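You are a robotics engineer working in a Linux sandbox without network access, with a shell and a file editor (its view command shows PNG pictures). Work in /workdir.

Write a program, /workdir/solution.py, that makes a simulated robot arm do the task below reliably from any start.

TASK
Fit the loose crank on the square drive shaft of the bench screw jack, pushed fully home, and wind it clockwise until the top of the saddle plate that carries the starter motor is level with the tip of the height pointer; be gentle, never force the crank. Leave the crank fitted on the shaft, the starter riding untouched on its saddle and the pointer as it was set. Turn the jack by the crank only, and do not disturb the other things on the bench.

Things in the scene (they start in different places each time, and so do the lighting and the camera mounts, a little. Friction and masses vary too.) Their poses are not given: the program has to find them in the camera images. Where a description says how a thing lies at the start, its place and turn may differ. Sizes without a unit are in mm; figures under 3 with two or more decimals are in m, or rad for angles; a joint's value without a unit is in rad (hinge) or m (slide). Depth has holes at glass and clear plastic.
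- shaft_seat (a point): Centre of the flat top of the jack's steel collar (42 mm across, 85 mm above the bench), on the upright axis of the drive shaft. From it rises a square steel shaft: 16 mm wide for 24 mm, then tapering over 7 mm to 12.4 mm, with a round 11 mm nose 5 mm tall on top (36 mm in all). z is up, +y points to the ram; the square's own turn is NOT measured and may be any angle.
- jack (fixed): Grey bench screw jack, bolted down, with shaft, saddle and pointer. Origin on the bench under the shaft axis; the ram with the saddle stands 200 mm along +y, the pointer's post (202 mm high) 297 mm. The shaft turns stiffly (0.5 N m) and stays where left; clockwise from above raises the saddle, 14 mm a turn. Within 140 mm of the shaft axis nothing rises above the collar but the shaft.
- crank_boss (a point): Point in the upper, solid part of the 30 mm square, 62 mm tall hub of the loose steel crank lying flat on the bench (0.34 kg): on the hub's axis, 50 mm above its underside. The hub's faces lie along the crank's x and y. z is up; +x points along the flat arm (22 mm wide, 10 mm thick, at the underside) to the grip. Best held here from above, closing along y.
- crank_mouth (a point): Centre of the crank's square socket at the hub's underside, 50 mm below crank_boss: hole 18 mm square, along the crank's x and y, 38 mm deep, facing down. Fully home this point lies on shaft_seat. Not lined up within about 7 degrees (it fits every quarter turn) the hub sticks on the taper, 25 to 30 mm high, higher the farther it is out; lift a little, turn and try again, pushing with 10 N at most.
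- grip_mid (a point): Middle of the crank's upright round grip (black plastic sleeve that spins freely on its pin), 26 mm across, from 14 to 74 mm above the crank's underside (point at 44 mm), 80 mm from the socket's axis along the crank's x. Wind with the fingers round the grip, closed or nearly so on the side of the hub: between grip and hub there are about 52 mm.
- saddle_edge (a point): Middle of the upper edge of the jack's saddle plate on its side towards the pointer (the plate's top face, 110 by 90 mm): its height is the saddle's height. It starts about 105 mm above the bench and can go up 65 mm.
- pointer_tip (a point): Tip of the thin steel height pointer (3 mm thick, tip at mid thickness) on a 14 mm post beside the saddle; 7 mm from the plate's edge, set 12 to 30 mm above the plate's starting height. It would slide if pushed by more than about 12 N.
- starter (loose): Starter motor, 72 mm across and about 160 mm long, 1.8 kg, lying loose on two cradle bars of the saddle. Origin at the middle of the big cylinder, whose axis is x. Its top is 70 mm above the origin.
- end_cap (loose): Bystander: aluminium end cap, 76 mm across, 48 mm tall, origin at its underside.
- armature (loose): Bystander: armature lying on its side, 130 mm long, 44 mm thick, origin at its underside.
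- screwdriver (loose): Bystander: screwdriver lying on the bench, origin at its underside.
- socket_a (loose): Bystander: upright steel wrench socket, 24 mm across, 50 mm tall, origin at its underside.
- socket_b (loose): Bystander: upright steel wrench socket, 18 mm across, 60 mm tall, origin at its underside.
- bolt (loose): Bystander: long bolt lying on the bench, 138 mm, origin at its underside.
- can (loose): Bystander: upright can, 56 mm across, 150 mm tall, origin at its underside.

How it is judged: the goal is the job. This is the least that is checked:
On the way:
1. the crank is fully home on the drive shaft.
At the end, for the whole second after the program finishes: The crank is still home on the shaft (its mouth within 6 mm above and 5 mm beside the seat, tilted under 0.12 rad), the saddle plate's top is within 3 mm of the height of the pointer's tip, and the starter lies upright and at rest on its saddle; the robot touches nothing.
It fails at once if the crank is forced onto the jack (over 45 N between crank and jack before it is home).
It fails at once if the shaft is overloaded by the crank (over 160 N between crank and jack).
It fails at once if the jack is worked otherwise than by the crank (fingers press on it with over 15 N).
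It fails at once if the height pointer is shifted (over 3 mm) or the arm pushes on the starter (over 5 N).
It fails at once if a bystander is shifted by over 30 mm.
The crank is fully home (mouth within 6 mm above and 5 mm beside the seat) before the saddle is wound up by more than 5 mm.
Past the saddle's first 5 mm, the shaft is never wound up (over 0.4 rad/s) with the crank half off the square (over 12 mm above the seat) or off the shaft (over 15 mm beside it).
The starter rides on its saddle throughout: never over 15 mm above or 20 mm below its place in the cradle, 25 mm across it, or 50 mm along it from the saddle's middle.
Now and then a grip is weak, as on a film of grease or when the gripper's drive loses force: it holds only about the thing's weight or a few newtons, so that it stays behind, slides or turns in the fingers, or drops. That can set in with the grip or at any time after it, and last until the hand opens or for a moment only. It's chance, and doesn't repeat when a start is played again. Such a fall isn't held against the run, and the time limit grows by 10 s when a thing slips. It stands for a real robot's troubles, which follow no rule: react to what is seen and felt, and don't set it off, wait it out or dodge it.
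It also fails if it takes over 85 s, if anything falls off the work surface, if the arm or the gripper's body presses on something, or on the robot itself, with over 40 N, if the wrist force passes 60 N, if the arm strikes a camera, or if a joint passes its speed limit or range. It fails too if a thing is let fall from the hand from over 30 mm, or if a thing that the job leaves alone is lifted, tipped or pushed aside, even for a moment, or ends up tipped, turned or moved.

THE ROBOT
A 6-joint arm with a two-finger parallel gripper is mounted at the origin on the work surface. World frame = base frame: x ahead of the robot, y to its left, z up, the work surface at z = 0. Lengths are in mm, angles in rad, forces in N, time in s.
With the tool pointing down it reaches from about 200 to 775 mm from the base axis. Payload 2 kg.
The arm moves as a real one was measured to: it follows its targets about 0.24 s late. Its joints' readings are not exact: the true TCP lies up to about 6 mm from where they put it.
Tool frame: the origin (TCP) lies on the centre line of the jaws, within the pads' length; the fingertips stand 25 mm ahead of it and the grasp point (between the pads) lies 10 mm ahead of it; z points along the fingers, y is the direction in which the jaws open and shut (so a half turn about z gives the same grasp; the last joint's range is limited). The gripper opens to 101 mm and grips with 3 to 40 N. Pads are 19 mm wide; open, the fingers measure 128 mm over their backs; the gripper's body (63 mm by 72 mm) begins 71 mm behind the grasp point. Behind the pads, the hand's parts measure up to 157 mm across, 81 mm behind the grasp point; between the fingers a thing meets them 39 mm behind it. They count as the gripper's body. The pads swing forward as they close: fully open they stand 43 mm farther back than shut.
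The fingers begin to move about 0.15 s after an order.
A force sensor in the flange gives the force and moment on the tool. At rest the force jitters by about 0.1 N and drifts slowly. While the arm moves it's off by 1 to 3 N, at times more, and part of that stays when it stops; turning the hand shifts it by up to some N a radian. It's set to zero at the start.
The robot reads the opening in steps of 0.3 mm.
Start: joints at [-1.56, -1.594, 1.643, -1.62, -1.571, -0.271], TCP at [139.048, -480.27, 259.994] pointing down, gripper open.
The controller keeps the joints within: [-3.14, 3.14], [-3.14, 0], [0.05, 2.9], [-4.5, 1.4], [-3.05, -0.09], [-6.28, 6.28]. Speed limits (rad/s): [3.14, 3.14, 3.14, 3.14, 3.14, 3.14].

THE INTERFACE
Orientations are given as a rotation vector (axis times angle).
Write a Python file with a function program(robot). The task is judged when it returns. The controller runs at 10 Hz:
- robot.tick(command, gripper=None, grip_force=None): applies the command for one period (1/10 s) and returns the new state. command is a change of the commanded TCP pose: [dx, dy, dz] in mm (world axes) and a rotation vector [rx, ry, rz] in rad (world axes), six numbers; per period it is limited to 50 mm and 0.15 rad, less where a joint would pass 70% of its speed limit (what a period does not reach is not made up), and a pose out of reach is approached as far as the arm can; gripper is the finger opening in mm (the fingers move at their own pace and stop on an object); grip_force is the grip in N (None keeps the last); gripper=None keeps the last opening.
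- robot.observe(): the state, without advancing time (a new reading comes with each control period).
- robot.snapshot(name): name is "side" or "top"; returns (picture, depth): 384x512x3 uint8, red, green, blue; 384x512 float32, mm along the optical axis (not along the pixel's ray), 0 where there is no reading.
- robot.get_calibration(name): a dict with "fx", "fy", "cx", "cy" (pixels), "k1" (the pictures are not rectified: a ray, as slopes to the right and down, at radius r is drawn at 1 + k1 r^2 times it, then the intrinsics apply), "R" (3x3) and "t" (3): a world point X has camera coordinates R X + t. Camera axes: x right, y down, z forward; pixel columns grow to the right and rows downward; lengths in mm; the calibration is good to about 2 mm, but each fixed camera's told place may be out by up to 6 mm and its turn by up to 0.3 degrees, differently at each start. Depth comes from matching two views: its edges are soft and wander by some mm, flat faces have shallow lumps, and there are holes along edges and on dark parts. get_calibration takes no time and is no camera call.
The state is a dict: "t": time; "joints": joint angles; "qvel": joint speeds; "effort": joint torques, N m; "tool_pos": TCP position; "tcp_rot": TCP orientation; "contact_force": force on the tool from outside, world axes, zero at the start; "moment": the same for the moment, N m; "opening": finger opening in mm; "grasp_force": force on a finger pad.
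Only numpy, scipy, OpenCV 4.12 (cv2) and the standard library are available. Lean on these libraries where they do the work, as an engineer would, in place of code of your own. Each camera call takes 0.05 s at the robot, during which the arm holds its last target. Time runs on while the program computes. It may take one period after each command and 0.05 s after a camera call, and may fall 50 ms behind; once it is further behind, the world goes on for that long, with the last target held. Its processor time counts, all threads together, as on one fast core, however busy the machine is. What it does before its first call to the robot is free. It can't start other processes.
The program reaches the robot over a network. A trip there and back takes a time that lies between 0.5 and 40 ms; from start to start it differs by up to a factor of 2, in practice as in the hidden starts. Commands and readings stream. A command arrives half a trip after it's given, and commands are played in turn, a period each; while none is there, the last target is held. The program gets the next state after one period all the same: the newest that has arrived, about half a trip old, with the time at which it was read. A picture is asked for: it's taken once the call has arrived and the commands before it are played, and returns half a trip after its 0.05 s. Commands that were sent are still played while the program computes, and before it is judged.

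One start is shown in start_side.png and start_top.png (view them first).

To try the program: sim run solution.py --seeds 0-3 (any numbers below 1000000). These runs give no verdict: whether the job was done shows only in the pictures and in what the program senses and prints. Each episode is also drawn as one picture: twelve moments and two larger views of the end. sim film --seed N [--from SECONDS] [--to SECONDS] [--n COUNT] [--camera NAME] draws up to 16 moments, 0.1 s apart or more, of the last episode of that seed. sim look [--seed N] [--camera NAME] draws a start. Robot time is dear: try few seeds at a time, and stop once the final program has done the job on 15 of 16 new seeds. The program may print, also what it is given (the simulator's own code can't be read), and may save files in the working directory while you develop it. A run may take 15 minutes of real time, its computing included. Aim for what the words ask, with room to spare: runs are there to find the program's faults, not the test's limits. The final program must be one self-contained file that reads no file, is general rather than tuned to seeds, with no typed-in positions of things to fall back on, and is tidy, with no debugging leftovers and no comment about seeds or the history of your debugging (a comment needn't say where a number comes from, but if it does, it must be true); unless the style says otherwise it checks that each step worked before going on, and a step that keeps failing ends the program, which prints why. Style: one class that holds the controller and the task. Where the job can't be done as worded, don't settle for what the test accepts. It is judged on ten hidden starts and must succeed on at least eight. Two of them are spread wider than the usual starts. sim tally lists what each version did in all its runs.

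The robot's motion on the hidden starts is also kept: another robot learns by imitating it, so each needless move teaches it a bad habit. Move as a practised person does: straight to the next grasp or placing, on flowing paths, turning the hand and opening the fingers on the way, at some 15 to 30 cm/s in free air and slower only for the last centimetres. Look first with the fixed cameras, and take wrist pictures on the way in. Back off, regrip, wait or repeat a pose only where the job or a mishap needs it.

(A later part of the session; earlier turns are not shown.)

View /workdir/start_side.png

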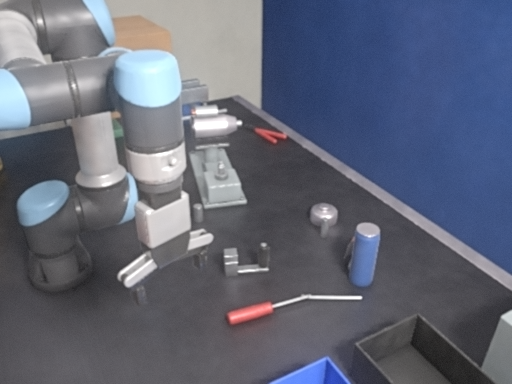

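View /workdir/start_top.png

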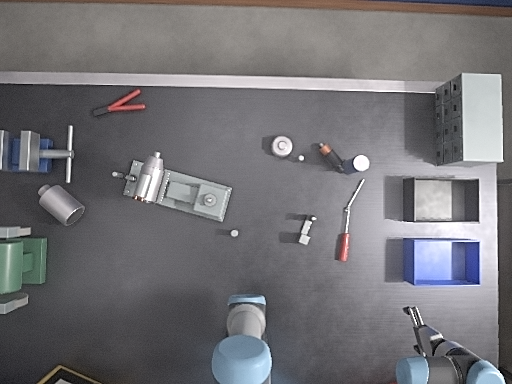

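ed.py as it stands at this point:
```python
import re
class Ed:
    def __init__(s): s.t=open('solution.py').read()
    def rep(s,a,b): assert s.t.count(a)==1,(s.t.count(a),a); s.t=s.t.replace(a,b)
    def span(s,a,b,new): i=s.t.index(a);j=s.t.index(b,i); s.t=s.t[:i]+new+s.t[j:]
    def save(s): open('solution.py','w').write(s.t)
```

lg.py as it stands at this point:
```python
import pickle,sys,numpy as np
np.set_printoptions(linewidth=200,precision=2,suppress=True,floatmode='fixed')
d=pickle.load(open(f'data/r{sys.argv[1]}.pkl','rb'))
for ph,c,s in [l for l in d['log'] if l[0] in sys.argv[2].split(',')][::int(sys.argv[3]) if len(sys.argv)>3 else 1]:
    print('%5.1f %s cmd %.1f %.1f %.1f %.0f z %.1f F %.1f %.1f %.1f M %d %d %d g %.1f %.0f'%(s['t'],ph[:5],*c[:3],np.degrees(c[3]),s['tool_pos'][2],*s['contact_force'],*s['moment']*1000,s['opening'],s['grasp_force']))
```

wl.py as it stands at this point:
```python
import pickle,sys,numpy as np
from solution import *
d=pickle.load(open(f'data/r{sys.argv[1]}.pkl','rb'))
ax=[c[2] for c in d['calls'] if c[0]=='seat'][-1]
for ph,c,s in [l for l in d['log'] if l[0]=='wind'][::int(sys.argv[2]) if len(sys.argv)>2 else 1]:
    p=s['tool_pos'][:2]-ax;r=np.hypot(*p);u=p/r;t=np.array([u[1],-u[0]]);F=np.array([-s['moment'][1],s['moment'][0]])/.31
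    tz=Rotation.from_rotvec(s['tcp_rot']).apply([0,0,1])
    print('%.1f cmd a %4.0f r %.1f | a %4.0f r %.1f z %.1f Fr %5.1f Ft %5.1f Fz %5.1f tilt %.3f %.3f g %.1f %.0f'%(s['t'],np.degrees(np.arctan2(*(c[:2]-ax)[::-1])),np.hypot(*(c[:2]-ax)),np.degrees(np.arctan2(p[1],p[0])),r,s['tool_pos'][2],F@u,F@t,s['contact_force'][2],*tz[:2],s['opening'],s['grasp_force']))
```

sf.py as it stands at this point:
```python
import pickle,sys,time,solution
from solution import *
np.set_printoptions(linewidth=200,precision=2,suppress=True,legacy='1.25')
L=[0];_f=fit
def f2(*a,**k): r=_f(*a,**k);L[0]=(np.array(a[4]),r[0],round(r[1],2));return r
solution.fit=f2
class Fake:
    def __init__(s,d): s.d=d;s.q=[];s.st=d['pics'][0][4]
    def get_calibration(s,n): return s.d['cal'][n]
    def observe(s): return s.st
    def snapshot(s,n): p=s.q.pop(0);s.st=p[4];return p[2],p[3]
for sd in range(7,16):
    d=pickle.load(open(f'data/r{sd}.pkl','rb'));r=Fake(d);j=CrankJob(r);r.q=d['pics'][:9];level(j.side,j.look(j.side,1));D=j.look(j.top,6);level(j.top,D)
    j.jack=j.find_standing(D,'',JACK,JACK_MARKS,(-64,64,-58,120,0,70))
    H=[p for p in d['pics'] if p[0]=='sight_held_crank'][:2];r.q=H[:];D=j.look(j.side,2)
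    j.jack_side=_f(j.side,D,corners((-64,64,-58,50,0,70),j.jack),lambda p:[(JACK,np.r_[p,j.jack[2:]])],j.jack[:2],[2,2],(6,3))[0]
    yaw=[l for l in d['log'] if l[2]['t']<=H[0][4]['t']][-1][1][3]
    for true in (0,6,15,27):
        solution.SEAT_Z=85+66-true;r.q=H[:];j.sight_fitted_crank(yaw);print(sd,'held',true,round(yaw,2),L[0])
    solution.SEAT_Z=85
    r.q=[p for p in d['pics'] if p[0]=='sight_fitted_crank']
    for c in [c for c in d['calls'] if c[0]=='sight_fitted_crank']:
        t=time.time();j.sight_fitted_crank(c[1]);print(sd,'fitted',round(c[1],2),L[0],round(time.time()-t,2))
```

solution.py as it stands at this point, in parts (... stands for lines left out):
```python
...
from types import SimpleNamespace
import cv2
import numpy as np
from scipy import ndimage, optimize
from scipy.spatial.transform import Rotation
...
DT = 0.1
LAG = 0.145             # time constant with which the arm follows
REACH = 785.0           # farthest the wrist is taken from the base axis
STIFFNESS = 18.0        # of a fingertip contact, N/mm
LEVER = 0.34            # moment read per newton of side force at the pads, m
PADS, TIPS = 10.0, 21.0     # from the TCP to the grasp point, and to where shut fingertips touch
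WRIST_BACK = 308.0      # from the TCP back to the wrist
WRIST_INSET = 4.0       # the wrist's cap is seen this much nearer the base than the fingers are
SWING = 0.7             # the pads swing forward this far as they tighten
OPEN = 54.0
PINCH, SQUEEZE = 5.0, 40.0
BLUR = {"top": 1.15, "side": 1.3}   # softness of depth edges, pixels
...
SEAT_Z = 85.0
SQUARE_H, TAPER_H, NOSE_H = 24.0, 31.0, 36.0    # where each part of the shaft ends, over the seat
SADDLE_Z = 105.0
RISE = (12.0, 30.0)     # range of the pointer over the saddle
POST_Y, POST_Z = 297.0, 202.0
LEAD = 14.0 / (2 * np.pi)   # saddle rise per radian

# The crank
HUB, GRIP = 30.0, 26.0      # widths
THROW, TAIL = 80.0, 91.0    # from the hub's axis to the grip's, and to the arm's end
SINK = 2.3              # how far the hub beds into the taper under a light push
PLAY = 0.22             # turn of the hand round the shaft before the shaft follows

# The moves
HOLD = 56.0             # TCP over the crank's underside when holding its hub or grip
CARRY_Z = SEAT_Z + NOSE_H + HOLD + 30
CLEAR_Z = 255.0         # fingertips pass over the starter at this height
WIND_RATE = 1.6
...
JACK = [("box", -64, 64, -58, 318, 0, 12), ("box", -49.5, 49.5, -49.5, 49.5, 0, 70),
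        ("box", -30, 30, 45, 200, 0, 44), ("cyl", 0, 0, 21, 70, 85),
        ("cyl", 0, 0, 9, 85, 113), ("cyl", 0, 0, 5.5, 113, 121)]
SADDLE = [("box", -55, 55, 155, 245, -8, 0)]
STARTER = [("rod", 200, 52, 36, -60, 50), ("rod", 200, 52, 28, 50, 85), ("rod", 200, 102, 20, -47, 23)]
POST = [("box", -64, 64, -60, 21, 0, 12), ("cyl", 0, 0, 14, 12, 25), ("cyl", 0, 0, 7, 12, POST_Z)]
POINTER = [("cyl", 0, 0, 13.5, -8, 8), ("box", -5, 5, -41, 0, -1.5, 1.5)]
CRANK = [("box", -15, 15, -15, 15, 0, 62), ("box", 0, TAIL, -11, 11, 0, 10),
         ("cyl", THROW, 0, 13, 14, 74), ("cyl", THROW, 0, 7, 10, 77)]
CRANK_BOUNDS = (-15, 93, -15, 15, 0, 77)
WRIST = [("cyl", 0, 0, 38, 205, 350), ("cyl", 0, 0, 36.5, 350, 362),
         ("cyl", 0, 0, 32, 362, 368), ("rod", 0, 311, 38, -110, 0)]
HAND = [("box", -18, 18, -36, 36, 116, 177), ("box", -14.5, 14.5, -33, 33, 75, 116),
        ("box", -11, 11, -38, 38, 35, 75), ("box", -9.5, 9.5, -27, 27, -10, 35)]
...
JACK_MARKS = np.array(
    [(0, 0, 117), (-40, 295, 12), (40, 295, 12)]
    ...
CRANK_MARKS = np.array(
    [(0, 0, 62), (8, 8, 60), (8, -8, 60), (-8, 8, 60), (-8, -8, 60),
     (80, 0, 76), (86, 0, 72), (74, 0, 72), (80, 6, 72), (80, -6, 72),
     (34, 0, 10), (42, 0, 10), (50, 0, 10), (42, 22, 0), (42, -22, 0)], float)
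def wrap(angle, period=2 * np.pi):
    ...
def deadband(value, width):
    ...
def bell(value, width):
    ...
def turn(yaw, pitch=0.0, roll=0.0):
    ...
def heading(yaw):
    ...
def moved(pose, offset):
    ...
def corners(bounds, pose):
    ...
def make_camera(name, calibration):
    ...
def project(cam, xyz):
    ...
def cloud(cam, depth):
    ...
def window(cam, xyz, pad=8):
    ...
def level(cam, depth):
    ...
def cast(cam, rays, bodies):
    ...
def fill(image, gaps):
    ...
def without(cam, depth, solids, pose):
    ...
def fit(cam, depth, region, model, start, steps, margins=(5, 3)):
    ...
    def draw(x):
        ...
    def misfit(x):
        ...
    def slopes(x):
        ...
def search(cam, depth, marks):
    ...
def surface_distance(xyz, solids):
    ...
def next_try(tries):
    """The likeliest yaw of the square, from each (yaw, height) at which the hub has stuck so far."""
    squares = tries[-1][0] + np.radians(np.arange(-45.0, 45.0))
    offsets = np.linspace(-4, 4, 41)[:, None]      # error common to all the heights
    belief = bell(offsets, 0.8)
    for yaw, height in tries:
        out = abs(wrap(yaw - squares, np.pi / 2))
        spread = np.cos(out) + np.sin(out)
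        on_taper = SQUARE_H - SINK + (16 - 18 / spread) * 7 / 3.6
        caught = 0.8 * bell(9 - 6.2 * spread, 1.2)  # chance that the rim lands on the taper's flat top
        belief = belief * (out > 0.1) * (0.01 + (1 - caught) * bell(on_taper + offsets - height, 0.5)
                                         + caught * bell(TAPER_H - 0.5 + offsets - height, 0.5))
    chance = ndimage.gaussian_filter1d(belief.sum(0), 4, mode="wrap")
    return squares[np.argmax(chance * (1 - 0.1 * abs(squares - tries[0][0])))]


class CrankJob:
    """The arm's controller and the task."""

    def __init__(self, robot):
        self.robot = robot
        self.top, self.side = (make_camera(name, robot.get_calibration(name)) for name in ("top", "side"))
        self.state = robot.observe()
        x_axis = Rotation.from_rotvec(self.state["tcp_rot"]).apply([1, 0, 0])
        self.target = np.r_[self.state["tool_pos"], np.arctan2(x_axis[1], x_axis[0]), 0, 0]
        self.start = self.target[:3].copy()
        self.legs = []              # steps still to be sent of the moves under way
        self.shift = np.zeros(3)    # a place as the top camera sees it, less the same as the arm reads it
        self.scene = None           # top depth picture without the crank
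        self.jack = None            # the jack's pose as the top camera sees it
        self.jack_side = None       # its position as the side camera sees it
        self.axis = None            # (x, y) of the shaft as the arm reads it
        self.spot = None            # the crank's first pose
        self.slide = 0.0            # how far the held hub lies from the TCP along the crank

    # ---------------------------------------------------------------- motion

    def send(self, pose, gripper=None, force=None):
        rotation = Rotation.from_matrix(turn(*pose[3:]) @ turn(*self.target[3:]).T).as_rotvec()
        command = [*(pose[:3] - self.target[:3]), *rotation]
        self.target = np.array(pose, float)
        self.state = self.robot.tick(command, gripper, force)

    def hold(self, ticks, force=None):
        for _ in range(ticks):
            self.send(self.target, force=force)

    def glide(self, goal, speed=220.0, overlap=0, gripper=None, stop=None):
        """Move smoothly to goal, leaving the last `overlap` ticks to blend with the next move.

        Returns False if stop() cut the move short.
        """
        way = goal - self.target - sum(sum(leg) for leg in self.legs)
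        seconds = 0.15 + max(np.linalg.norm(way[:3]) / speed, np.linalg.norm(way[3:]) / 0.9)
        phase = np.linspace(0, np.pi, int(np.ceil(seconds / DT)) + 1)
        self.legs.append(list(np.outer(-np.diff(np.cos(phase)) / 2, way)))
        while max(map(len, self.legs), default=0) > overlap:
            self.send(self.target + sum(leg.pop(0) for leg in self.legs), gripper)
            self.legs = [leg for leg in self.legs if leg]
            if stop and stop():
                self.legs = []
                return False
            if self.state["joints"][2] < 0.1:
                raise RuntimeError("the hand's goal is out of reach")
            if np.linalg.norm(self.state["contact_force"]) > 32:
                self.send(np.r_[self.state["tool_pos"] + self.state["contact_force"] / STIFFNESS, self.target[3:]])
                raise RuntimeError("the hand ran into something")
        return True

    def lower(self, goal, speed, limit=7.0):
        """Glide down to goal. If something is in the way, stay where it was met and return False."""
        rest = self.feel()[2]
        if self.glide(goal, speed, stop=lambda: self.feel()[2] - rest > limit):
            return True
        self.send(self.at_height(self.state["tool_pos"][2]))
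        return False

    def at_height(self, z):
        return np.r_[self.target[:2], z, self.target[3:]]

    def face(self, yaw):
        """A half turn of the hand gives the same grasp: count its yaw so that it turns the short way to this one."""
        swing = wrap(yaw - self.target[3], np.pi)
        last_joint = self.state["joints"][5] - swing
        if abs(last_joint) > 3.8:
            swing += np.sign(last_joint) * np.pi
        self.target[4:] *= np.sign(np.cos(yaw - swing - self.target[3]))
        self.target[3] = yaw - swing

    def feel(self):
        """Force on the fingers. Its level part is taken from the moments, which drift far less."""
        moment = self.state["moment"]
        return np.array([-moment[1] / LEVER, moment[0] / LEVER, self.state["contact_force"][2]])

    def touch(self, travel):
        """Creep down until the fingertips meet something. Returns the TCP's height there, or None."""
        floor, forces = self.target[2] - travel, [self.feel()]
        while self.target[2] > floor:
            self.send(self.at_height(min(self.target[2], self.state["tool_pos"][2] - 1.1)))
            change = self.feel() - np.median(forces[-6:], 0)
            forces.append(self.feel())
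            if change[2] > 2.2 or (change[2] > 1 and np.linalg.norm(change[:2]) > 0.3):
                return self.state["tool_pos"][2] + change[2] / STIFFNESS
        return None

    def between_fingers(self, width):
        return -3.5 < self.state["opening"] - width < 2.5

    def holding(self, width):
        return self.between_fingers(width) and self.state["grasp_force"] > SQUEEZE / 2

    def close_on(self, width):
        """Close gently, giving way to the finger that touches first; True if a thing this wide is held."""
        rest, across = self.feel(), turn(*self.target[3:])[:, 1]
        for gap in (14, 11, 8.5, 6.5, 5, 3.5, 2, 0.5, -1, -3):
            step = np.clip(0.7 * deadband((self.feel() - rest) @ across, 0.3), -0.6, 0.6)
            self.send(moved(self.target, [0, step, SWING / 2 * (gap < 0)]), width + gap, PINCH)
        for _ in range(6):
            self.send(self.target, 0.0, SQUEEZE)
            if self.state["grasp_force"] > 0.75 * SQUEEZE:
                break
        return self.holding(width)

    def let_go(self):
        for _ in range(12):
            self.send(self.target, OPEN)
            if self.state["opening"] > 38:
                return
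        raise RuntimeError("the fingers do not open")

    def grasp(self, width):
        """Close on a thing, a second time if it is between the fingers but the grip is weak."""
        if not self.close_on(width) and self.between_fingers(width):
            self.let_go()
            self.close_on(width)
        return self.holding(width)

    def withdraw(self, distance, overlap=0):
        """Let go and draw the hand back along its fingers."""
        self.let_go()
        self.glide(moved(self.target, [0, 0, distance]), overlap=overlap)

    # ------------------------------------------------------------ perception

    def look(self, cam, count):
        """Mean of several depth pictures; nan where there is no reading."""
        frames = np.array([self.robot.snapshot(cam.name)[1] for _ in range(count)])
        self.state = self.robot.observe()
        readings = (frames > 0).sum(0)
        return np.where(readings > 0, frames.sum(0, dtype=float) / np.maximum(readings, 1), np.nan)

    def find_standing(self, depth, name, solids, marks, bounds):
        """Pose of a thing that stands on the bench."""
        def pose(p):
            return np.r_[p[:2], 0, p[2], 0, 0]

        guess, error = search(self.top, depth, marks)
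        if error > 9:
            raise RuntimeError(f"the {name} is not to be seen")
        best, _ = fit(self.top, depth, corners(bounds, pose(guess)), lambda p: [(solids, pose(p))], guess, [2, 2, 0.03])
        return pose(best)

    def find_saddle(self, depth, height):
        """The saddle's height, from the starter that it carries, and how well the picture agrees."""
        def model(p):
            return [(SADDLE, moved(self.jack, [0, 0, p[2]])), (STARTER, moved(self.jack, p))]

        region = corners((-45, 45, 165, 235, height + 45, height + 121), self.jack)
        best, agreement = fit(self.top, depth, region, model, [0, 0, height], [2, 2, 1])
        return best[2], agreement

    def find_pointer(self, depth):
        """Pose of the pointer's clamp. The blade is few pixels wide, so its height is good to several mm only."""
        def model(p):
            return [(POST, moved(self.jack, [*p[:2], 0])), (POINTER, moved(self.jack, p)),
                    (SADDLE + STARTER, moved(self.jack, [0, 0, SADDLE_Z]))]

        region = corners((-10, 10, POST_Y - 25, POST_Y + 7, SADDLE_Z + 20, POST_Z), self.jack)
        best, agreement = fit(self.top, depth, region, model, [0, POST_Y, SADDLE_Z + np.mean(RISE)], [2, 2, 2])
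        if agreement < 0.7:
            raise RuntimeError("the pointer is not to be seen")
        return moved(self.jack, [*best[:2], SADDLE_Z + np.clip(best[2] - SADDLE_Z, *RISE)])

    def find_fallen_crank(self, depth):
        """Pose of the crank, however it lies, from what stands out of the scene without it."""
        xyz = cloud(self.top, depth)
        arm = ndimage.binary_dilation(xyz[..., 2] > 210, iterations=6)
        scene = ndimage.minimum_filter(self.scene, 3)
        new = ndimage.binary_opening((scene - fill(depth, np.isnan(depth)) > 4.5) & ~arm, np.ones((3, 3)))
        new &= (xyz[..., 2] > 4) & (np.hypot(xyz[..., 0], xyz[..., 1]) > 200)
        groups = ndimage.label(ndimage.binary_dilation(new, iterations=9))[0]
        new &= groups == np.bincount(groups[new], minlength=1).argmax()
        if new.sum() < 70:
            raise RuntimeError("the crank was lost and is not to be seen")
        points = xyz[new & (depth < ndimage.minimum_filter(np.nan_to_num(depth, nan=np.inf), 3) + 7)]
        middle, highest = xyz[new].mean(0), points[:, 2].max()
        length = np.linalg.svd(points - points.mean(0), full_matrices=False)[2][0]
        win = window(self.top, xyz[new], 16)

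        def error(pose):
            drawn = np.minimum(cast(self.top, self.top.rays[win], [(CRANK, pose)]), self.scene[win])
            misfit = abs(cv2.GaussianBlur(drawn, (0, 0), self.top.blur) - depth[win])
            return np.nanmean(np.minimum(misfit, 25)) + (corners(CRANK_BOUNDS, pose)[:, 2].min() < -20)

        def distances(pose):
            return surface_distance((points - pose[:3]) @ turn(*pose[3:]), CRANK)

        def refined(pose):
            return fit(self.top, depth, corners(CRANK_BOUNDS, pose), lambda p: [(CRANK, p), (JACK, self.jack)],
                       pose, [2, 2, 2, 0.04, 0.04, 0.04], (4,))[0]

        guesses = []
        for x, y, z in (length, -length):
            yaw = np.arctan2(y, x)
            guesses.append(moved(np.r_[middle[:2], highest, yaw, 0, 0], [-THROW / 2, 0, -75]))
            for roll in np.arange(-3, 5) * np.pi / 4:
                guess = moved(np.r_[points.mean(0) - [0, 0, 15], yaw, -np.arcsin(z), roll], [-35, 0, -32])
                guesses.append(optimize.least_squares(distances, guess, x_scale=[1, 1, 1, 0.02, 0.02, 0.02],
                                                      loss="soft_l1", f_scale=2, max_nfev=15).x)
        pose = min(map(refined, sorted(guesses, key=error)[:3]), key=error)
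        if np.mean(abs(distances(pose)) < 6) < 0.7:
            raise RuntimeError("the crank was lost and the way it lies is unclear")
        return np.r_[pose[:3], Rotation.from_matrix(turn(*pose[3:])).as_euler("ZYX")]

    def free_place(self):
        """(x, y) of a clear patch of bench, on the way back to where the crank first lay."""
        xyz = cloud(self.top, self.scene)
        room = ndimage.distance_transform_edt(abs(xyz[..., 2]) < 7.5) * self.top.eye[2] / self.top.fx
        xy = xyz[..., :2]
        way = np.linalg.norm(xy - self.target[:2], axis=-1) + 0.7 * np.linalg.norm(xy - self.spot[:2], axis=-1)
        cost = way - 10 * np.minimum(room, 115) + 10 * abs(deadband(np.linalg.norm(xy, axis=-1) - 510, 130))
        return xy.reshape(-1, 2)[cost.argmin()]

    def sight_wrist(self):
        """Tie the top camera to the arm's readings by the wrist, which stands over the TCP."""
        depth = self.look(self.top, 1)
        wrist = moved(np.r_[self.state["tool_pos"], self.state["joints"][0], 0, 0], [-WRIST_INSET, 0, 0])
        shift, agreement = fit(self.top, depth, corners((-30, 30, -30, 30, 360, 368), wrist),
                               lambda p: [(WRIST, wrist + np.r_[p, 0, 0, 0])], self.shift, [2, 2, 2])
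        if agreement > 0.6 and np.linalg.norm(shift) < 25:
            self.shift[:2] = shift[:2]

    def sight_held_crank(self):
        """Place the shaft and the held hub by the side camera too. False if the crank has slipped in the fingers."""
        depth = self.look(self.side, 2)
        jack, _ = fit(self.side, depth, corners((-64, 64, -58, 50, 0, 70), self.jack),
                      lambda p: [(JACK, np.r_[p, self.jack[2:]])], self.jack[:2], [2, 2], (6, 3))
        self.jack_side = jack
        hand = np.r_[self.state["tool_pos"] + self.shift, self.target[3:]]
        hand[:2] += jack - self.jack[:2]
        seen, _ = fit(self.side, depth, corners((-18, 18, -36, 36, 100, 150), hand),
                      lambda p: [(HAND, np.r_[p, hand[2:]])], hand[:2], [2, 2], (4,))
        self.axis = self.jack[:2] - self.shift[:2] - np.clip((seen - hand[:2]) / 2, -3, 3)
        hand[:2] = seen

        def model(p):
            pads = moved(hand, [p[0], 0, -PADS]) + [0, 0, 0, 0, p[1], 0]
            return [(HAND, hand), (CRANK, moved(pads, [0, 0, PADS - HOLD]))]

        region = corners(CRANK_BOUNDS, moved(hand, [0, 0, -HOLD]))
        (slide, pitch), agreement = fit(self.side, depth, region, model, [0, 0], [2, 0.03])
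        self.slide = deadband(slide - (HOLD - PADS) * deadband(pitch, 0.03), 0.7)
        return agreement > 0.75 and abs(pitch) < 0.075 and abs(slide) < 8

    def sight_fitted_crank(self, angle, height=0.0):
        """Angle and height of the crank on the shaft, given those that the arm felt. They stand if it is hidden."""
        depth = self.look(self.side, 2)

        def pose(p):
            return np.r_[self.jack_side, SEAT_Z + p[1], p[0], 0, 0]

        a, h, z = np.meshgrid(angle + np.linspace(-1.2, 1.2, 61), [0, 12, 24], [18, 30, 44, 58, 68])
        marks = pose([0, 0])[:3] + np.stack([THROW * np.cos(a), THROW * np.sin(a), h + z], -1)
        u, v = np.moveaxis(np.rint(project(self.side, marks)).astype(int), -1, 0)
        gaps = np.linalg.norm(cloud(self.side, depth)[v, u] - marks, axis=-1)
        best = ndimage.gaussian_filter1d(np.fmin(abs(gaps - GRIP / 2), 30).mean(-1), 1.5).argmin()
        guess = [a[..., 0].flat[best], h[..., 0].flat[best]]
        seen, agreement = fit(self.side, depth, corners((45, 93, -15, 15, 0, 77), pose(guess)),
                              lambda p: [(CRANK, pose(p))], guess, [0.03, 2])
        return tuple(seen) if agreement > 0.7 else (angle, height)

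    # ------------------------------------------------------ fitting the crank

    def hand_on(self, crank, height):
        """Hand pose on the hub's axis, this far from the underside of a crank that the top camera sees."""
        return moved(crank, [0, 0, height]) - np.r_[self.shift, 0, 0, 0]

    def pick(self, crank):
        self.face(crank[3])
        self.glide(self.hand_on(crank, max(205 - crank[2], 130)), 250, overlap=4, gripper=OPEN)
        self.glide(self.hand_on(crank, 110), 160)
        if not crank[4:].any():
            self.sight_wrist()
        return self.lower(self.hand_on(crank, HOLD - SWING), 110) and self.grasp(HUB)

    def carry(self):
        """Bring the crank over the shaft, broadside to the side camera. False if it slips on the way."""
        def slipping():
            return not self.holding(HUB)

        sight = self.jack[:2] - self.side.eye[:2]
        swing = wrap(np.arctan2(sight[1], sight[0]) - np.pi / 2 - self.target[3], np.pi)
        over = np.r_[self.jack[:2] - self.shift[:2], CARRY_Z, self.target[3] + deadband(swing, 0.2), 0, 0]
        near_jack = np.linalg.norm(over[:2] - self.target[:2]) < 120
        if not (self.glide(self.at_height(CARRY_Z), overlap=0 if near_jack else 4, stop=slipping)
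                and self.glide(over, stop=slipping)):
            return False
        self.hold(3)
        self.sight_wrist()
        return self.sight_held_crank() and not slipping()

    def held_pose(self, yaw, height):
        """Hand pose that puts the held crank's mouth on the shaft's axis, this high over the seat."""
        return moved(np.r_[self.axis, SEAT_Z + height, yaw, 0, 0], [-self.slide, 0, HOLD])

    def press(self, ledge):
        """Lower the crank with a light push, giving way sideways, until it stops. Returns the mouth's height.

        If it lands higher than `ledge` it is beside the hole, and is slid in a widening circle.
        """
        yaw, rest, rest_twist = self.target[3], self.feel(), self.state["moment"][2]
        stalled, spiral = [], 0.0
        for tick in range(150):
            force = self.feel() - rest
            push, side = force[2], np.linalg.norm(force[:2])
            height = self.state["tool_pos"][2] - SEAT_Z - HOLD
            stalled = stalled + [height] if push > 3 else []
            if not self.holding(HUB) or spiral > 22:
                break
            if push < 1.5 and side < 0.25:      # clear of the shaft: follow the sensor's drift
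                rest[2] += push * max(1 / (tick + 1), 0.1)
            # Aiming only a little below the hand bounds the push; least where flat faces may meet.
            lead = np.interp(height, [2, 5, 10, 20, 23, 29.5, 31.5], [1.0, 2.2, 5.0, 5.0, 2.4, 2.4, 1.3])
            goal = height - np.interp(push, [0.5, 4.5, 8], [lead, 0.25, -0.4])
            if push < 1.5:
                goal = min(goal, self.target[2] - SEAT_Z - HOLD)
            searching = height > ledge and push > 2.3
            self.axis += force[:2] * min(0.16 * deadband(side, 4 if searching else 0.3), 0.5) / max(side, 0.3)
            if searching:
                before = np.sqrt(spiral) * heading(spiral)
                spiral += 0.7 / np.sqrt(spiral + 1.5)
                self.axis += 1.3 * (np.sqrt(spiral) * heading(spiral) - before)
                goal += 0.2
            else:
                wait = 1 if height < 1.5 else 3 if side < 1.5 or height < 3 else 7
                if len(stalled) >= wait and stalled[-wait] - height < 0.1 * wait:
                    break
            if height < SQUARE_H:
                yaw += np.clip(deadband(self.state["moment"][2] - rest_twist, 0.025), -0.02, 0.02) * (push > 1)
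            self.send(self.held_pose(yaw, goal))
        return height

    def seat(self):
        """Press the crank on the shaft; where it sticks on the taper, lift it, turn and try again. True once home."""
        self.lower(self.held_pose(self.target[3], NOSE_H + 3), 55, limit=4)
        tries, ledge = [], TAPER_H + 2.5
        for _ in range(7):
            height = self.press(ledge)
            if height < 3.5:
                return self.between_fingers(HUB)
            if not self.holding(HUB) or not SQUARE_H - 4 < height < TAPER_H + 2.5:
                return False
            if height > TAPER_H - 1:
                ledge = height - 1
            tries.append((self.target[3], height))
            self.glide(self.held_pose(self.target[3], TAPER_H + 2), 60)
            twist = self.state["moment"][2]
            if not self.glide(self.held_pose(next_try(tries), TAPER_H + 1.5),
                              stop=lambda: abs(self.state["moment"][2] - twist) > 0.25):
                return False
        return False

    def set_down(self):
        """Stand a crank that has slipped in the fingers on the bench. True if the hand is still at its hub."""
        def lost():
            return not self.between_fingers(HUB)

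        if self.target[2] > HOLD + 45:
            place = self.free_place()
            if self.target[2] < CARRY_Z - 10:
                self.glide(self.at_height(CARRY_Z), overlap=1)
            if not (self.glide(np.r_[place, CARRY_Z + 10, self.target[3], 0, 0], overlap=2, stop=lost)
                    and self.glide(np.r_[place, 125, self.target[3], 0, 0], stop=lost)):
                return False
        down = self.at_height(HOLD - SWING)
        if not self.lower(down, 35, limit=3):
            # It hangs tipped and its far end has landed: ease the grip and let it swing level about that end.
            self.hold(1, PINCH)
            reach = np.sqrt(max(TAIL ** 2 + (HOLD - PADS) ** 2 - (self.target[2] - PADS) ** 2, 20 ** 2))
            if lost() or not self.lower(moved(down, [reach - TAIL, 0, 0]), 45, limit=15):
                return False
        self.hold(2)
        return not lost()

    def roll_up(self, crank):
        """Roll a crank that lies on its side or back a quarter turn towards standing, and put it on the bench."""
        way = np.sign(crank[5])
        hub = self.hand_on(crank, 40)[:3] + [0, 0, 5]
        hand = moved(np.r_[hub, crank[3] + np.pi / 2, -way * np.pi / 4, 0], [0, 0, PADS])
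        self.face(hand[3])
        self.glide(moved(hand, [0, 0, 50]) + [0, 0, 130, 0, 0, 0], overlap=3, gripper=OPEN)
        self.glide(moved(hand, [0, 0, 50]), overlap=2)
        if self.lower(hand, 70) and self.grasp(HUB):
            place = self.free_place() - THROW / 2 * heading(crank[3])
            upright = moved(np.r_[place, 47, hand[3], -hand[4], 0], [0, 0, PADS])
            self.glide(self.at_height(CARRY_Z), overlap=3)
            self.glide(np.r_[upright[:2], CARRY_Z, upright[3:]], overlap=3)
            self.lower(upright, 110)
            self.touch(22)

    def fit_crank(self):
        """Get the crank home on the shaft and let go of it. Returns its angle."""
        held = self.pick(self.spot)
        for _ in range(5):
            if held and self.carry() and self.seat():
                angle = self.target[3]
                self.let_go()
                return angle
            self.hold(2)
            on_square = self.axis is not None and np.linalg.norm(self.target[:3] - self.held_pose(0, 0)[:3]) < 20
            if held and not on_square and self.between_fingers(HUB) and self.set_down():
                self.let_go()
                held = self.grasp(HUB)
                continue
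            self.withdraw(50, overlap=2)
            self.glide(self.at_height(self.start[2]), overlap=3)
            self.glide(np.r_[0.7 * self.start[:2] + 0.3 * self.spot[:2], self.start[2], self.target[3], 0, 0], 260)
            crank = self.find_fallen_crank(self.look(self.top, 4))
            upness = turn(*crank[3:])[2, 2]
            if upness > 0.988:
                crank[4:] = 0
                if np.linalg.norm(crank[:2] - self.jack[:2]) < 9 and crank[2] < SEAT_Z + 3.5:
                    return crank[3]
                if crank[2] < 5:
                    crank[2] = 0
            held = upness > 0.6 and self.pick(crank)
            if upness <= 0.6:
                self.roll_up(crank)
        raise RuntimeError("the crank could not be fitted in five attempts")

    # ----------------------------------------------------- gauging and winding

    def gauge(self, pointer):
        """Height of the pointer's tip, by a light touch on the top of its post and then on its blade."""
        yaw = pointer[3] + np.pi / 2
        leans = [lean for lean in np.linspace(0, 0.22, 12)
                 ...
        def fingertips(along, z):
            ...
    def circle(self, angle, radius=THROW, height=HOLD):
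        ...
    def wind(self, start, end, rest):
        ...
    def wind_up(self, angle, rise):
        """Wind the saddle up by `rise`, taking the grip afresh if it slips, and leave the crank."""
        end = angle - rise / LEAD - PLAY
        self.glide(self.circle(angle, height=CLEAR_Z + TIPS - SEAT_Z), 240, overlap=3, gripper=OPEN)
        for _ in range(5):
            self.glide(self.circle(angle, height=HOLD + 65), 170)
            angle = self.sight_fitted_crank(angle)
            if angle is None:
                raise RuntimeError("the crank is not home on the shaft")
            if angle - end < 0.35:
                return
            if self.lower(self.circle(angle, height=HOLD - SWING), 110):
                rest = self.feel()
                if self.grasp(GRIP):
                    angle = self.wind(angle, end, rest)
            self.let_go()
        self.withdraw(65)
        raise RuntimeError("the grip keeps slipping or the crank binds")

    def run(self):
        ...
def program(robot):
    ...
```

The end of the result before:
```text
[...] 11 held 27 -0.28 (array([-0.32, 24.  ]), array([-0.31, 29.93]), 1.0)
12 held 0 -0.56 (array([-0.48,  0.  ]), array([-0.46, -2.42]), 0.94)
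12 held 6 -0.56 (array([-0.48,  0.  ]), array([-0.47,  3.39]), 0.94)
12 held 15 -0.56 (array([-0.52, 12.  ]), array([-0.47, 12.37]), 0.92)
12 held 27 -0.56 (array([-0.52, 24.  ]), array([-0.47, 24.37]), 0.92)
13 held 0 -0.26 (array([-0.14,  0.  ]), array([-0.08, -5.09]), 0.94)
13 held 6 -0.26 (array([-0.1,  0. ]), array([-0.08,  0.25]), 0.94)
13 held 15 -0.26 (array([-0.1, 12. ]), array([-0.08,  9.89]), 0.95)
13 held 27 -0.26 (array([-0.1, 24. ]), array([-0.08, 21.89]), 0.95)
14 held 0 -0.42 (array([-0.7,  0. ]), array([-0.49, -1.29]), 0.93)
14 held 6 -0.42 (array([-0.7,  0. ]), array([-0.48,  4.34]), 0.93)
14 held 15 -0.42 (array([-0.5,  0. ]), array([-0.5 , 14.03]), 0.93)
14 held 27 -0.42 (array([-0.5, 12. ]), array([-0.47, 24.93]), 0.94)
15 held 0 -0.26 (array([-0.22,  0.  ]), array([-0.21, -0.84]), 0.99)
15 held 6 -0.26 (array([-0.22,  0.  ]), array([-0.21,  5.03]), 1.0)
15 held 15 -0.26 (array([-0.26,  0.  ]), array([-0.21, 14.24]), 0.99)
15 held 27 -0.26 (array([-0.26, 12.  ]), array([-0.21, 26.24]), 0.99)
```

```bash
cd /workdir && cat > edit7.py <<'E'
from ed import Ed
e=Ed()
e.span('        guess, error = search(self.top, depth, marks)','    def find_saddle','''        best, best_agreement = None, 0.0
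        for _ in range(4):
            guess, error = search(self.top, depth, marks)
            if error > 9:
                break
            found, agreement = fit(self.top, depth, corners(bounds, pose(guess)),
                                   lambda p: [(solids, pose(p))], guess, [2, 2, 0.03])
            if agreement > best_agreement:
                best, best_agreement = found, agreement
            if agreement > 0.965:
                break
            depth = without(self.top, depth, solids, pose(guess))   # perhaps clutter: try the next best place
        if best_agreement < 0.85:
            raise RuntimeError(f"the {name} is not to be seen")
        return pose(best)

''')
e.rep('''            if not self.holding(HUB) or spiral > 22:
                break
''','''            steady = self.holding(HUB) or (self.between_fingers(HUB) and height < NOSE_H - 2)
            if not steady or spiral > 22:
                break
''')
e.rep('''        If it lands higher than `ledge` it is beside the hole, and is slid in a widening circle.
''','''        If it lands higher than `ledge` it is beside the hole, and is slid in a widening circle.
        Once the shaft's nose is in the hole and steadies the crank, even a weak grip will do.
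''')
e.span('    def seat(self):','            if height > TAPER_H - 1:','''    def seat(self):
        """Press the crank on the shaft; where it sticks on the taper, lift it, turn and try again.

        Returns True once it has gone down the square.
        """
        self.lower(self.held_pose(self.target[3], NOSE_H + 3), 55, limit=4)
        tries, ledge = [], TAPER_H + 2.5
        for _ in range(7):
            height = self.press(ledge)
            if not self.between_fingers(HUB) or height > TAPER_H + 2.5:
                return False
            if height < SQUARE_H - 4:
                return True
''')
e.span('    def set_down(self):','        def lost','''    def set_down(self):
        """Stand a crank that has slipped on the bench. True if it came down level, its hub still in the fingers."""
''')
e.span('        if not self.lower(down, 35, limit=3):','    def roll_up','''        landed_level = self.lower(down, 35, limit=3)
        if not landed_level and not lost():
            # It hangs tipped and its far end has landed: ease the grip and let it swing level about that end.
            self.hold(1, PINCH)
            reach = np.sqrt(max(TAIL ** 2 + (HOLD - PADS) ** 2 - (self.target[2] - PADS) ** 2, 20 ** 2))
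            self.lower(moved(down, [reach - TAIL, 0, 0]), 45, limit=15)
        self.hold(2)
        return landed_level and not lost()

''')
e.span('    def fit_crank(self):','    # ----------------------------------------------------- gauging','''    def release_home(self):
        """Let go of a crank that is seen to be on the square. Returns its angle if it is, or slides, home."""
        angle = self.target[3]
        _, height = self.sight_fitted_crank(angle, self.state["tool_pos"][2] - SEAT_Z - HOLD)
        if height < SQUARE_H - 4:
            self.let_go()
            if height > HOME:
                _, height = self.sight_fitted_crank(angle, height)
        return angle if height <= HOME else None

    def look_for_crank(self):
        """Take the hand out of the top camera's way and find the crank afresh."""
        self.withdraw(50, overlap=2)
        self.glide(self.at_height(self.start[2]), overlap=3)
        self.glide(np.r_[0.7 * self.start[:2] + 0.3 * self.spot[:2], self.start[2], self.target[3], 0, 0], 260)
        crank = self.find_fallen_crank(self.look(self.top, 4))
        if np.linalg.norm(crank[4:]) < 0.155:
            crank[4:] = 0
            crank[2] *= crank[2] > 5
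        return crank

    def fit_crank(self):
        """Get the crank home on the shaft and let go of it. Returns its angle."""
        held, regripped = self.pick(self.spot), False
        for _ in range(5):
            if held and self.carry() and self.seat():
                angle = self.release_home()
                if angle is not None:
                    return angle
            self.hold(2)
            if held and self.between_fingers(HUB) and self.set_down() and not regripped and abs(self.slide) < 4:
                self.let_go()
                held, regripped = self.grasp(HUB), True
                continue
            crank = self.look_for_crank()
            if self.axis is not None and np.linalg.norm(crank[:3] - moved(self.jack, [0, 0, SEAT_Z])[:3]) < HOME + 1:
                return crank[3]
            standing = turn(*crank[3:])[2, 2] > 0.6
            held, regripped = standing and self.pick(crank), False
            if not standing:
                self.roll_up(crank)
        raise RuntimeError("the crank could not be fitted in five attempts")

''')
e.rep('''            angle = self.sight_fitted_crank(angle)
            if angle is None:
''','''            angle, height = self.sight_fitted_crank(angle)
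            if height > 2 * HOME:
''')
e.rep('''PLAY = 0.22 ''','''HOME = 5.0              # the crank counts as home if its mouth is seen no higher over the seat
PLAY = 0.22 ''')
e.save()
E
python3 edit7.py; sed -i "s/QUIET={/QUIET={'look_for_crank',/" hook.py; . fn.sh; f 13 "[('press',24,'weak'),('wind',12,'weak'),('wind',14,5)]" ""
```

```text
seed 13: ran (52.81 s, 0.53 s of it while the program computed)
  peaks (forces smoothed over 0.04 s; joint_speed as a share of its limit): {'wrist_N': 28.88, 'joint_speed': 0.44}
  printed:
    4.0-4.1 sight_wrist None [2.44 2.32 0.  ]
    4.1-4.8 lower True 
    4.8-5.9 close_on True [ 565.42 -103.88]
    1.1-5.9 pick True 
    7.9-7.9 sight_wrist None [2.42 2.43 0.  ]
    7.9-8.2 sight_held_crank True ((array([-3.56,  0.01]), 0.9), array([530.39, 112.2 ]))
    5.9-8.2 carry True 
    8.2-8.9 lower True 
    FAULT weak 11.1833
    8.9-12.1 press 27.817386266310734 (array([531.17, 110.96]), -15)
    13.3-21.0 press 1.2229319703245665 (array([532.44, 107.63]), -46)
    8.2-21.0 seat True 
    21.0-21.1 sight_fitted_crank (-0.6260864745682246, -10.253717666062997) ((array([ -0.63, -10.25]), 0.87), array([532.44, 107.63]))
    21.0-21.4 release_home -0.7966662384971984 
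    1.1-21.4 fit_crank -0.7966662384971984 
    24.0-25.7 touch 222.7421287645697 
    26.1-27.1 lower True 
    27.1-28.8 touch 156.0805678191918 
    21.4-29.6 gauge 133.83843905462209 
    31.5-31.7 sight_fitted_crank (-0.7280903267708954, -8.805718760734711) ((array([-0.73, -8.81]), 0.98), array([532.44, 107.63]))
    31.7-32.5 lower True 
    32.5-33.6 close_on True [590.78  54.58]
    FAULT weak 34.7
    33.6-34.9 wind -1.6682671562721894 (array([532.07, 108.23]), 82)
    35.8-36.0 sight_fitted_crank (-1.6190566838597298, -9.958902817282164) ((array([-1.62, -9.96]), 0.84), array([532.07, 108.23]))
    36.0-36.8 lower True 
    36.8-38.0 close_on True [528.16  28.33]
    FAULT 5 39.2583
    38.0-39.6 wind -3.034226886396111 (array([530.87, 107.55]), 82)
    40.4-40.5 sight_fitted_crank (-2.8359331360281987, -2.7823482420057855) ((array([-2.84, -2.78]), 0.98), array([530.87, 107.55]))
    40.5-41.3 lower True 
    41.3-42.5 close_on True [452.8   83.72]
    42.5-50.2 wind -13.633285120952133 (array([527.41, 115.14]), 82)
    51.1-51.3 sight_fitted_crank (-13.554867006192756, -4.0168258914419095) ((array([-13.55,  -4.02]), 1.0), array([527.41, 115.14]))
    29.6-51.3 wind_up None 
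    Crank fitted, saddle wound up by 28.2 mm.
    peak {'pick': 4, 'lower': 4, 'close_on': 6, 'carry': 6, 'press': 6, 'seat': 5, 'release_home': 4, 'gauge': 5, 'touch': 3, 'wind_up': 9, 'wind': 27}
seed 13 drawn, picture: /workdir/pics/film_35_13.png
1 run
```

```bash
cd /workdir && python3 lg.py 13 press,seat | tail -105 | awk 'NR<34||NR%2'; python3 wl.py 13 4; sed -i "s/^    yaw=\[l/    print(sd,'jack z',_f(j.side,D,corners((-64,64,-58,50,0,70),j.jack),lambda p:[(JACK,np.r_[p,j.jack[3:]])],j.jack[:3],[2,2,2],(6,3)),j.jack_side);continue\n    yaw=[l/" sf.py; python3 sf.py
```

```text
 10.6 press cmd 533.2 111.5 173.4 -15 z 174.2 F 1.4 -2.2 -2.7 M 12 86 54 g 29.1 36
 10.7 press cmd 533.2 111.5 172.9 -15 z 173.8 F 1.5 -2.1 -2.9 M 6 87 49 g 29.1 36
 10.8 press cmd 533.2 111.5 172.5 -15 z 173.3 F 1.6 -2.1 -3.5 M -14 67 42 g 29.1 36
 10.9 press cmd 533.2 111.5 172.0 -15 z 172.8 F 1.6 -1.6 -3.2 M -10 73 43 g 29.1 36
 11.0 press cmd 533.2 111.5 171.5 -15 z 172.4 F 2.0 -1.5 -3.0 M 7 74 27 g 29.1 36
 11.1 press cmd 533.2 111.5 171.0 -15 z 171.9 F 1.4 -1.2 -2.9 M 0 65 31 g 29.1 36
 11.2 press cmd 533.2 111.5 170.3 -15 z 171.4 F 1.3 -2.0 -3.4 M 3 69 42 g 29.1 36
 11.3 press cmd 533.2 111.5 169.6 -15 z 171.0 F 2.2 -2.5 -1.4 M -425 -154 24 g 30.0 5
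 11.4 press cmd 533.2 111.3 169.4 -15 z 170.5 F 2.4 -3.1 -0.6 M -469 -208 34 g 30.0 5
 11.5 press cmd 533.4 111.1 169.2 -15 z 170.1 F 1.8 -3.1 0.1 M -542 -216 38 g 30.0 5
 11.6 press cmd 533.5 110.9 169.1 -15 z 169.7 F 1.9 -3.4 0.3 M -555 -225 42 g 30.0 5
 11.7 press cmd 533.6 110.7 168.8 -15 z 169.5 F 1.8 -3.7 0.3 M -487 -185 49 g 30.0 5
 11.8 press cmd 533.7 110.5 168.6 -15 z 169.2 F 1.3 -3.2 0.7 M -368 -147 50 g 30.0 5
 11.9 press cmd 533.8 110.4 168.6 -15 z 169.0 F 1.9 -3.2 1.1 M -252 -84 47 g 30.0 5
 12.0 press cmd 533.8 110.3 168.6 -15 z 168.9 F 1.9 -2.8 1.3 M -186 -107 42 g 30.0 5
 12.1 press cmd 533.9 110.2 168.5 -15 z 168.8 F 2.1 -2.8 1.5 M -146 -142 36 g 30.0 4
 12.2 seat cmd 533.9 110.2 169.9 -15 z 168.8 F 1.9 -2.7 1.6 M -105 -149 44 g 30.0 4
 12.3 seat cmd 533.9 110.2 172.6 -15 z 168.9 F 2.4 -2.2 -1.0 M -24 -309 26 g 30.0 4
 12.4 seat cmd 533.9 110.2 174.0 -15 z 169.7 F 2.4 -2.2 -3.5 M -146 -314 30 g 30.0 4
 12.5 seat cmd 533.9 110.2 174.0 -16 z 171.3 F 2.1 -1.6 -3.2 M -88 -194 41 g 30.0 4
 12.6 seat cmd 533.8 110.0 173.9 -19 z 172.5 F 2.5 -2.1 -3.8 M -68 -201 46 g 30.0 4
 12.7 seat cmd 533.7 109.8 173.9 -24 z 173.2 F 1.8 -2.4 -2.1 M -29 -139 52 g 30.0 4
 12.8 seat cmd 533.6 109.6 173.8 -30 z 173.5 F 2.2 -0.9 -1.7 M 210 -158 44 g 30.0 4
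 12.9 seat cmd 533.4 109.4 173.7 -36 z 173.6 F 2.6 -0.7 -1.9 M 272 -183 33 g 30.0 4
 13.0 seat cmd 533.2 109.1 173.6 -41 z 173.7 F 2.1 0.5 -0.5 M 334 -222 21 g 30.0 4
 13.1 seat cmd 533.1 108.9 173.6 -46 z 173.7 F 1.5 -1.1 0.3 M 388 -270 42 g 30.0 4
 13.2 seat cmd 533.0 108.8 173.5 -49 z 173.6 F 1.6 -0.8 -0.7 M 386 -326 16 g 30.0 4
 13.3 seat cmd 533.0 108.8 173.5 -50 z 173.6 F 1.7 0.1 0.8 M 375 -285 -3 g 30.0 4
 13.4 press cmd 533.0 108.8 172.3 -50 z 173.6 F 1.6 0.1 0.1 M 327 -348 7 g 30.0 4
 13.5 press cmd 533.0 108.8 172.3 -50 z 173.4 F 1.5 0.1 1.8 M 356 -359 3 g 30.0 4
 13.6 press cmd 533.0 108.8 172.3 -50 z 173.1 F 1.3 0.3 2.9 M 365 -330 7 g 30.0 4
 13.7 press cmd 533.0 108.8 172.2 -50 z 172.5 F 1.7 -1.6 -0.9 M -404 -376 0 g 30.0 4
 13.8 press cmd 533.0 108.4 171.2 -50 z 172.3 F 2.1 -1.6 -1.2 M -414 -399 -5 g 30.0 4
 14.0 press cmd 533.1 107.8 170.4 -50 z 171.5 F 1.6 -1.6 -1.3 M -401 -399 12 g 30.0 4
 14.2 press cmd 533.2 107.2 168.9 -50 z 170.5 F 1.8 -1.4 -1.8 M -286 -303 3 g 30.0 4
 14.4 press cmd 533.2 106.7 167.4 -50 z 169.1 F 2.1 -0.9 -2.2 M -239 -245 -14 g 30.0 4
 14.6 press cmd 533.2 106.2 166.0 -50 z 167.7 F 2.3 -0.8 -2.6 M -143 -325 -12 g 30.0 4
 14.8 press cmd 533.3 105.9 164.6 -50 z 166.4 F 3.0 -0.6 -1.0 M 252 -603 11 g 30.0 4
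 15.0 press cmd 533.6 105.8 163.3 -50 z 165.0 F 2.7 0.4 -1.4 M 477 -816 16 g 30.0 5
 15.2 press cmd 533.9 105.9 161.9 -50 z 163.6 F 2.5 0.8 -1.6 M 492 -692 -5 g 30.0 5
 15.4 press cmd 534.2 106.0 159.6 -50 z 162.1 F 2.2 0.4 -1.5 M 350 -474 -4 g 30.0 5
 15.6 press cmd 534.2 106.0 156.2 -50 z 159.9 F 1.6 -0.5 -2.4 M 234 -346 13 g 30.0 5
 15.8 press cmd 534.3 105.9 153.5 -50 z 157.0 F 2.5 -0.2 -2.4 M 193 -336 -24 g 30.0 4
 16.0 press cmd 534.3 105.8 150.6 -50 z 154.2 F 1.0 0.0 -1.2 M 231 -244 20 g 30.0 4
 16.2 press cmd 534.2 105.8 147.8 -50 z 151.5 F 1.0 -0.3 2.2 M 208 -21 39 g 30.0 4
 16.4 press cmd 534.1 105.7 148.5 -48 z 149.3 F 0.8 -0.5 6.2 M 90 -97 68 g 30.0 4
 16.6 press cmd 534.2 105.6 147.0 -46 z 148.8 F 3.3 -0.3 0.6 M 321 -828 2 g 30.0 3
 16.8 press cmd 534.5 105.5 145.0 -46 z 147.5 F 2.1 -0.1 2.0 M 226 -368 42 g 30.0 4
 17.0 press cmd 534.5 105.5 145.6 -44 z 146.0 F 1.5 -1.0 5.5 M 186 -33 32 g 30.0 4
 17.2 press cmd 534.4 105.5 144.8 -44 z 145.8 F 1.4 1.1 2.1 M 414 -386 -66 g 30.0 3
 17.4 press cmd 534.3 105.4 144.7 -46 z 145.4 F 0.9 0.8 6.2 M 336 -74 -51 g 30.0 4
 17.6 press cmd 534.2 105.4 145.0 -47 z 145.2 F 1.1 -0.1 2.6 M 291 -191 77 g 30.0 4
 17.8 press cmd 534.2 105.4 143.3 -46 z 145.0 F 0.8 -0.6 4.8 M 337 -35 103 g 30.0 4
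 18.0 press cmd 534.2 105.4 144.6 -44 z 144.5 F 1.3 0.2 4.6 M 381 -427 7 g 30.0 3
 18.2 press cmd 534.3 105.4 143.2 -44 z 144.6 F 3.1 0.3 2.2 M 511 -781 -83 g 30.0 3
 18.4 press cmd 534.5 105.4 144.1 -46 z 144.1 F 1.2 0.5 4.6 M 374 -222 -4 g 30.0 3
 18.6 press cmd 534.5 105.5 143.1 -45 z 144.0 F 0.5 -0.1 2.8 M 319 -63 67 g 30.0 3
 18.8 press cmd 534.3 105.5 143.3 -43 z 143.7 F 1.1 -0.2 4.4 M 324 -140 3 g 30.0 3
 19.0 press cmd 534.3 105.5 142.9 -44 z 143.6 F 2.7 0.2 2.2 M 551 -673 -111 g 30.0 4
 19.2 press cmd 534.5 105.5 142.9 -46 z 143.5 F 1.3 0.1 5.9 M 381 -188 -34 g 30.0 4
 19.4 press cmd 534.4 105.5 142.9 -47 z 143.3 F 1.2 0.6 2.7 M 265 -89 65 g 30.0 3
 19.6 press cmd 534.4 105.5 142.4 -44 z 143.1 F 0.3 0.2 4.7 M 242 120 60 g 30.0 4
 19.8 press cmd 534.3 105.5 142.5 -43 z 143.0 F 1.9 0.1 3.2 M 410 -431 -35 g 30.0 3
 20.0 press cmd 534.4 105.5 142.2 -45 z 142.9 F 3.1 1.1 3.6 M 572 -684 -119 g 30.0 4
 20.2 press cmd 534.4 105.5 142.6 -47 z 142.8 F 0.9 -1.2 4.6 M 284 -135 7 g 30.0 3
 20.4 press cmd 534.4 105.5 141.9 -46 z 142.6 F 1.0 0.4 2.4 M 341 -23 78 g 30.0 4
 20.6 press cmd 534.3 105.6 142.1 -44 z 142.5 F 1.6 -0.1 3.7 M 292 -96 24 g 30.0 3
 20.8 press cmd 534.2 105.5 141.7 -43 z 142.3 F 2.7 -0.2 2.4 M 470 -595 -64 g 30.0 3
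 21.0 press cmd 534.4 105.5 141.6 -46 z 142.2 F 2.6 0.3 4.4 M 504 -455 -78 g 30.0 4
33.7 cmd a  -42 r 80.0 | a  -42 r 79.5 z 141.1 Fr   0.8 Ft   1.7 Fz   3.2 tilt 0.001 -0.001 g 25.2 34
34.1 cmd a  -57 r 80.8 | a  -45 r 79.8 z 141.1 Fr  -3.0 Ft  -2.0 Fz   2.9 tilt 0.000 0.001 g 24.9 34
34.5 cmd a  -92 r 80.4 | a  -69 r 79.0 z 141.8 Fr  -4.7 Ft  -9.9 Fz   2.5 tilt 0.003 0.002 g 24.5 35
34.9 cmd a  -96 r 78.3 | a -105 r 78.4 z 142.4 Fr   0.1 Ft  -7.5 Fz   4.6 tilt 0.004 -0.001 g 32.0 4
38.4 cmd a -102 r 80.0 | a  -94 r 79.4 z 141.0 Fr  -0.2 Ft  -1.2 Fz  -0.8 tilt 0.000 0.000 g 24.5 35
38.8 cmd a -134 r 81.5 | a -112 r 79.6 z 142.0 Fr  -0.1 Ft -10.3 Fz   6.3 tilt 0.004 -0.001 g 24.5 35
39.2 cmd a -170 r 84.1 | a -146 r 80.4 z 142.3 Fr  13.6 Ft -11.8 Fz  16.4 tilt 0.003 -0.005 g 24.5 38
39.6 cmd a -174 r 83.8 | a  177 r 83.2 z 141.9 Fr   0.1 Ft   0.7 Fz  -1.3 tilt 0.000 0.000 g 35.9 0
42.9 cmd a -171 r 81.9 | a -164 r 81.4 z 141.1 Fr   5.5 Ft  -1.6 Fz   6.0 tilt -0.000 -0.001 g 24.5 37
43.3 cmd a  157 r 85.1 | a  178 r 82.2 z 141.6 Fr   9.7 Ft -10.4 Fz  14.4 tilt 0.000 -0.003 g 24.5 39
43.7 cmd a  122 r 87.6 | a  144 r 84.7 z 142.1 Fr  14.6 Ft  -9.5 Fz  13.8 tilt -0.002 0.000 g 24.5 38
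44.1 cmd a   86 r 87.8 | a  109 r 86.6 z 142.9 Fr   8.4 Ft  -9.1 Fz   6.9 tilt -0.002 0.001 g 24.5 36
44.5 cmd a   49 r 86.3 | a   73 r 85.9 z 143.1 Fr   3.0 Ft  -9.1 Fz   3.5 tilt -0.002 0.001 g 24.5 36
44.9 cmd a   12 r 83.8 | a   36 r 83.3 z 142.9 Fr  -3.9 Ft  -9.5 Fz   4.4 tilt -0.002 0.001 g 24.5 36
45.3 cmd a  -27 r 80.8 | a   -1 r 79.6 z 142.7 Fr -11.8 Ft  -9.1 Fz   5.0 tilt -0.003 0.002 g 24.5 37
45.7 cmd a  -66 r 79.6 | a  -41 r 76.6 z 142.7 Fr -12.4 Ft  -8.2 Fz  -0.0 tilt -0.002 0.004 g 24.5 36
46.1 cmd a -104 r 80.2 | a  -80 r 75.8 z 142.9 Fr -15.7 Ft  -8.1 Fz  -6.1 tilt 0.000 0.005 g 24.5 36
46.5 cmd a -141 r 81.2 | a -118 r 76.7 z 143.2 Fr -14.3 Ft  -8.0 Fz  -4.5 tilt 0.003 0.003 g 24.5 36
46.9 cmd a -176 r 83.7 | a -154 r 79.0 z 143.1 Fr  -3.1 Ft  -8.9 Fz   4.1 tilt 0.004 -0.002 g 24.5 37
47.3 cmd a  150 r 86.5 | a  172 r 82.1 z 143.0 Fr   2.7 Ft  -9.1 Fz  11.8 tilt 0.002 -0.002 g 24.5 39
47.7 cmd a  117 r 87.0 | a  138 r 84.9 z 143.1 Fr   7.1 Ft  -8.9 Fz   9.5 tilt -0.001 -0.001 g 24.5 38
48.1 cmd a   83 r 85.7 | a  105 r 85.9 z 143.3 Fr  10.7 Ft  -9.0 Fz   7.1 tilt -0.002 0.002 g 24.5 38
48.5 cmd a   48 r 82.9 | a   71 r 84.7 z 143.6 Fr  12.3 Ft  -8.6 Fz   6.4 tilt 0.000 0.004 g 24.5 38
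48.9 cmd a   10 r 79.9 | a   35 r 81.6 z 144.0 Fr  11.9 Ft  -8.0 Fz   6.1 tilt 0.003 0.004 g 24.5 38
49.3 cmd a  -29 r 77.7 | a   -3 r 77.9 z 143.8 Fr   5.8 Ft  -7.8 Fz   4.1 tilt 0.003 0.002 g 24.5 38
49.7 cmd a  -60 r 75.3 | a  -42 r 75.2 z 143.6 Fr  -0.3 Ft  -7.8 Fz   1.4 tilt 0.002 0.001 g 24.5 37
50.1 cmd a  -65 r 74.4 | a  -62 r 74.5 z 143.5 Fr  -1.3 Ft  -7.5 Fz   1.3 tilt 0.002 0.001 g 24.5 37
7 jack z (array([579.64,   4.1 ,  -3.68]), 0.9898599710284887) [580.35   4.56]
8 jack z (array([534.5 , 136.25,  -0.55]), 0.9845662586482171) [534.61 136.35]
9 jack z (array([642.35,  90.13,  -1.18]), 0.9942296595499135) [642.32  90.18]
10 jack z (array([548.38,  50.57,  -0.6 ]), 0.9989406779661016) [548.48  50.58]
11 jack z (array([534.65,  28.29,   0.42]), 0.9958180867746994) [534.46  28.18]
12 jack z (array([416.31, 211.4 ,  -0.27]), 0.9847025495750709) [416.36 211.35]
13 jack z (array([530.66, 111.27,  -1.99]), 0.9679284963196635) [531.02 111.52]
14 jack z (array([641.72, 129.67,  -0.36]), 0.9855682501503308) [641.36 129.16]
15 jack z (array([496.07,  44.87,  -2.07]), 0.9845232151772342) [496.4   44.83]
```

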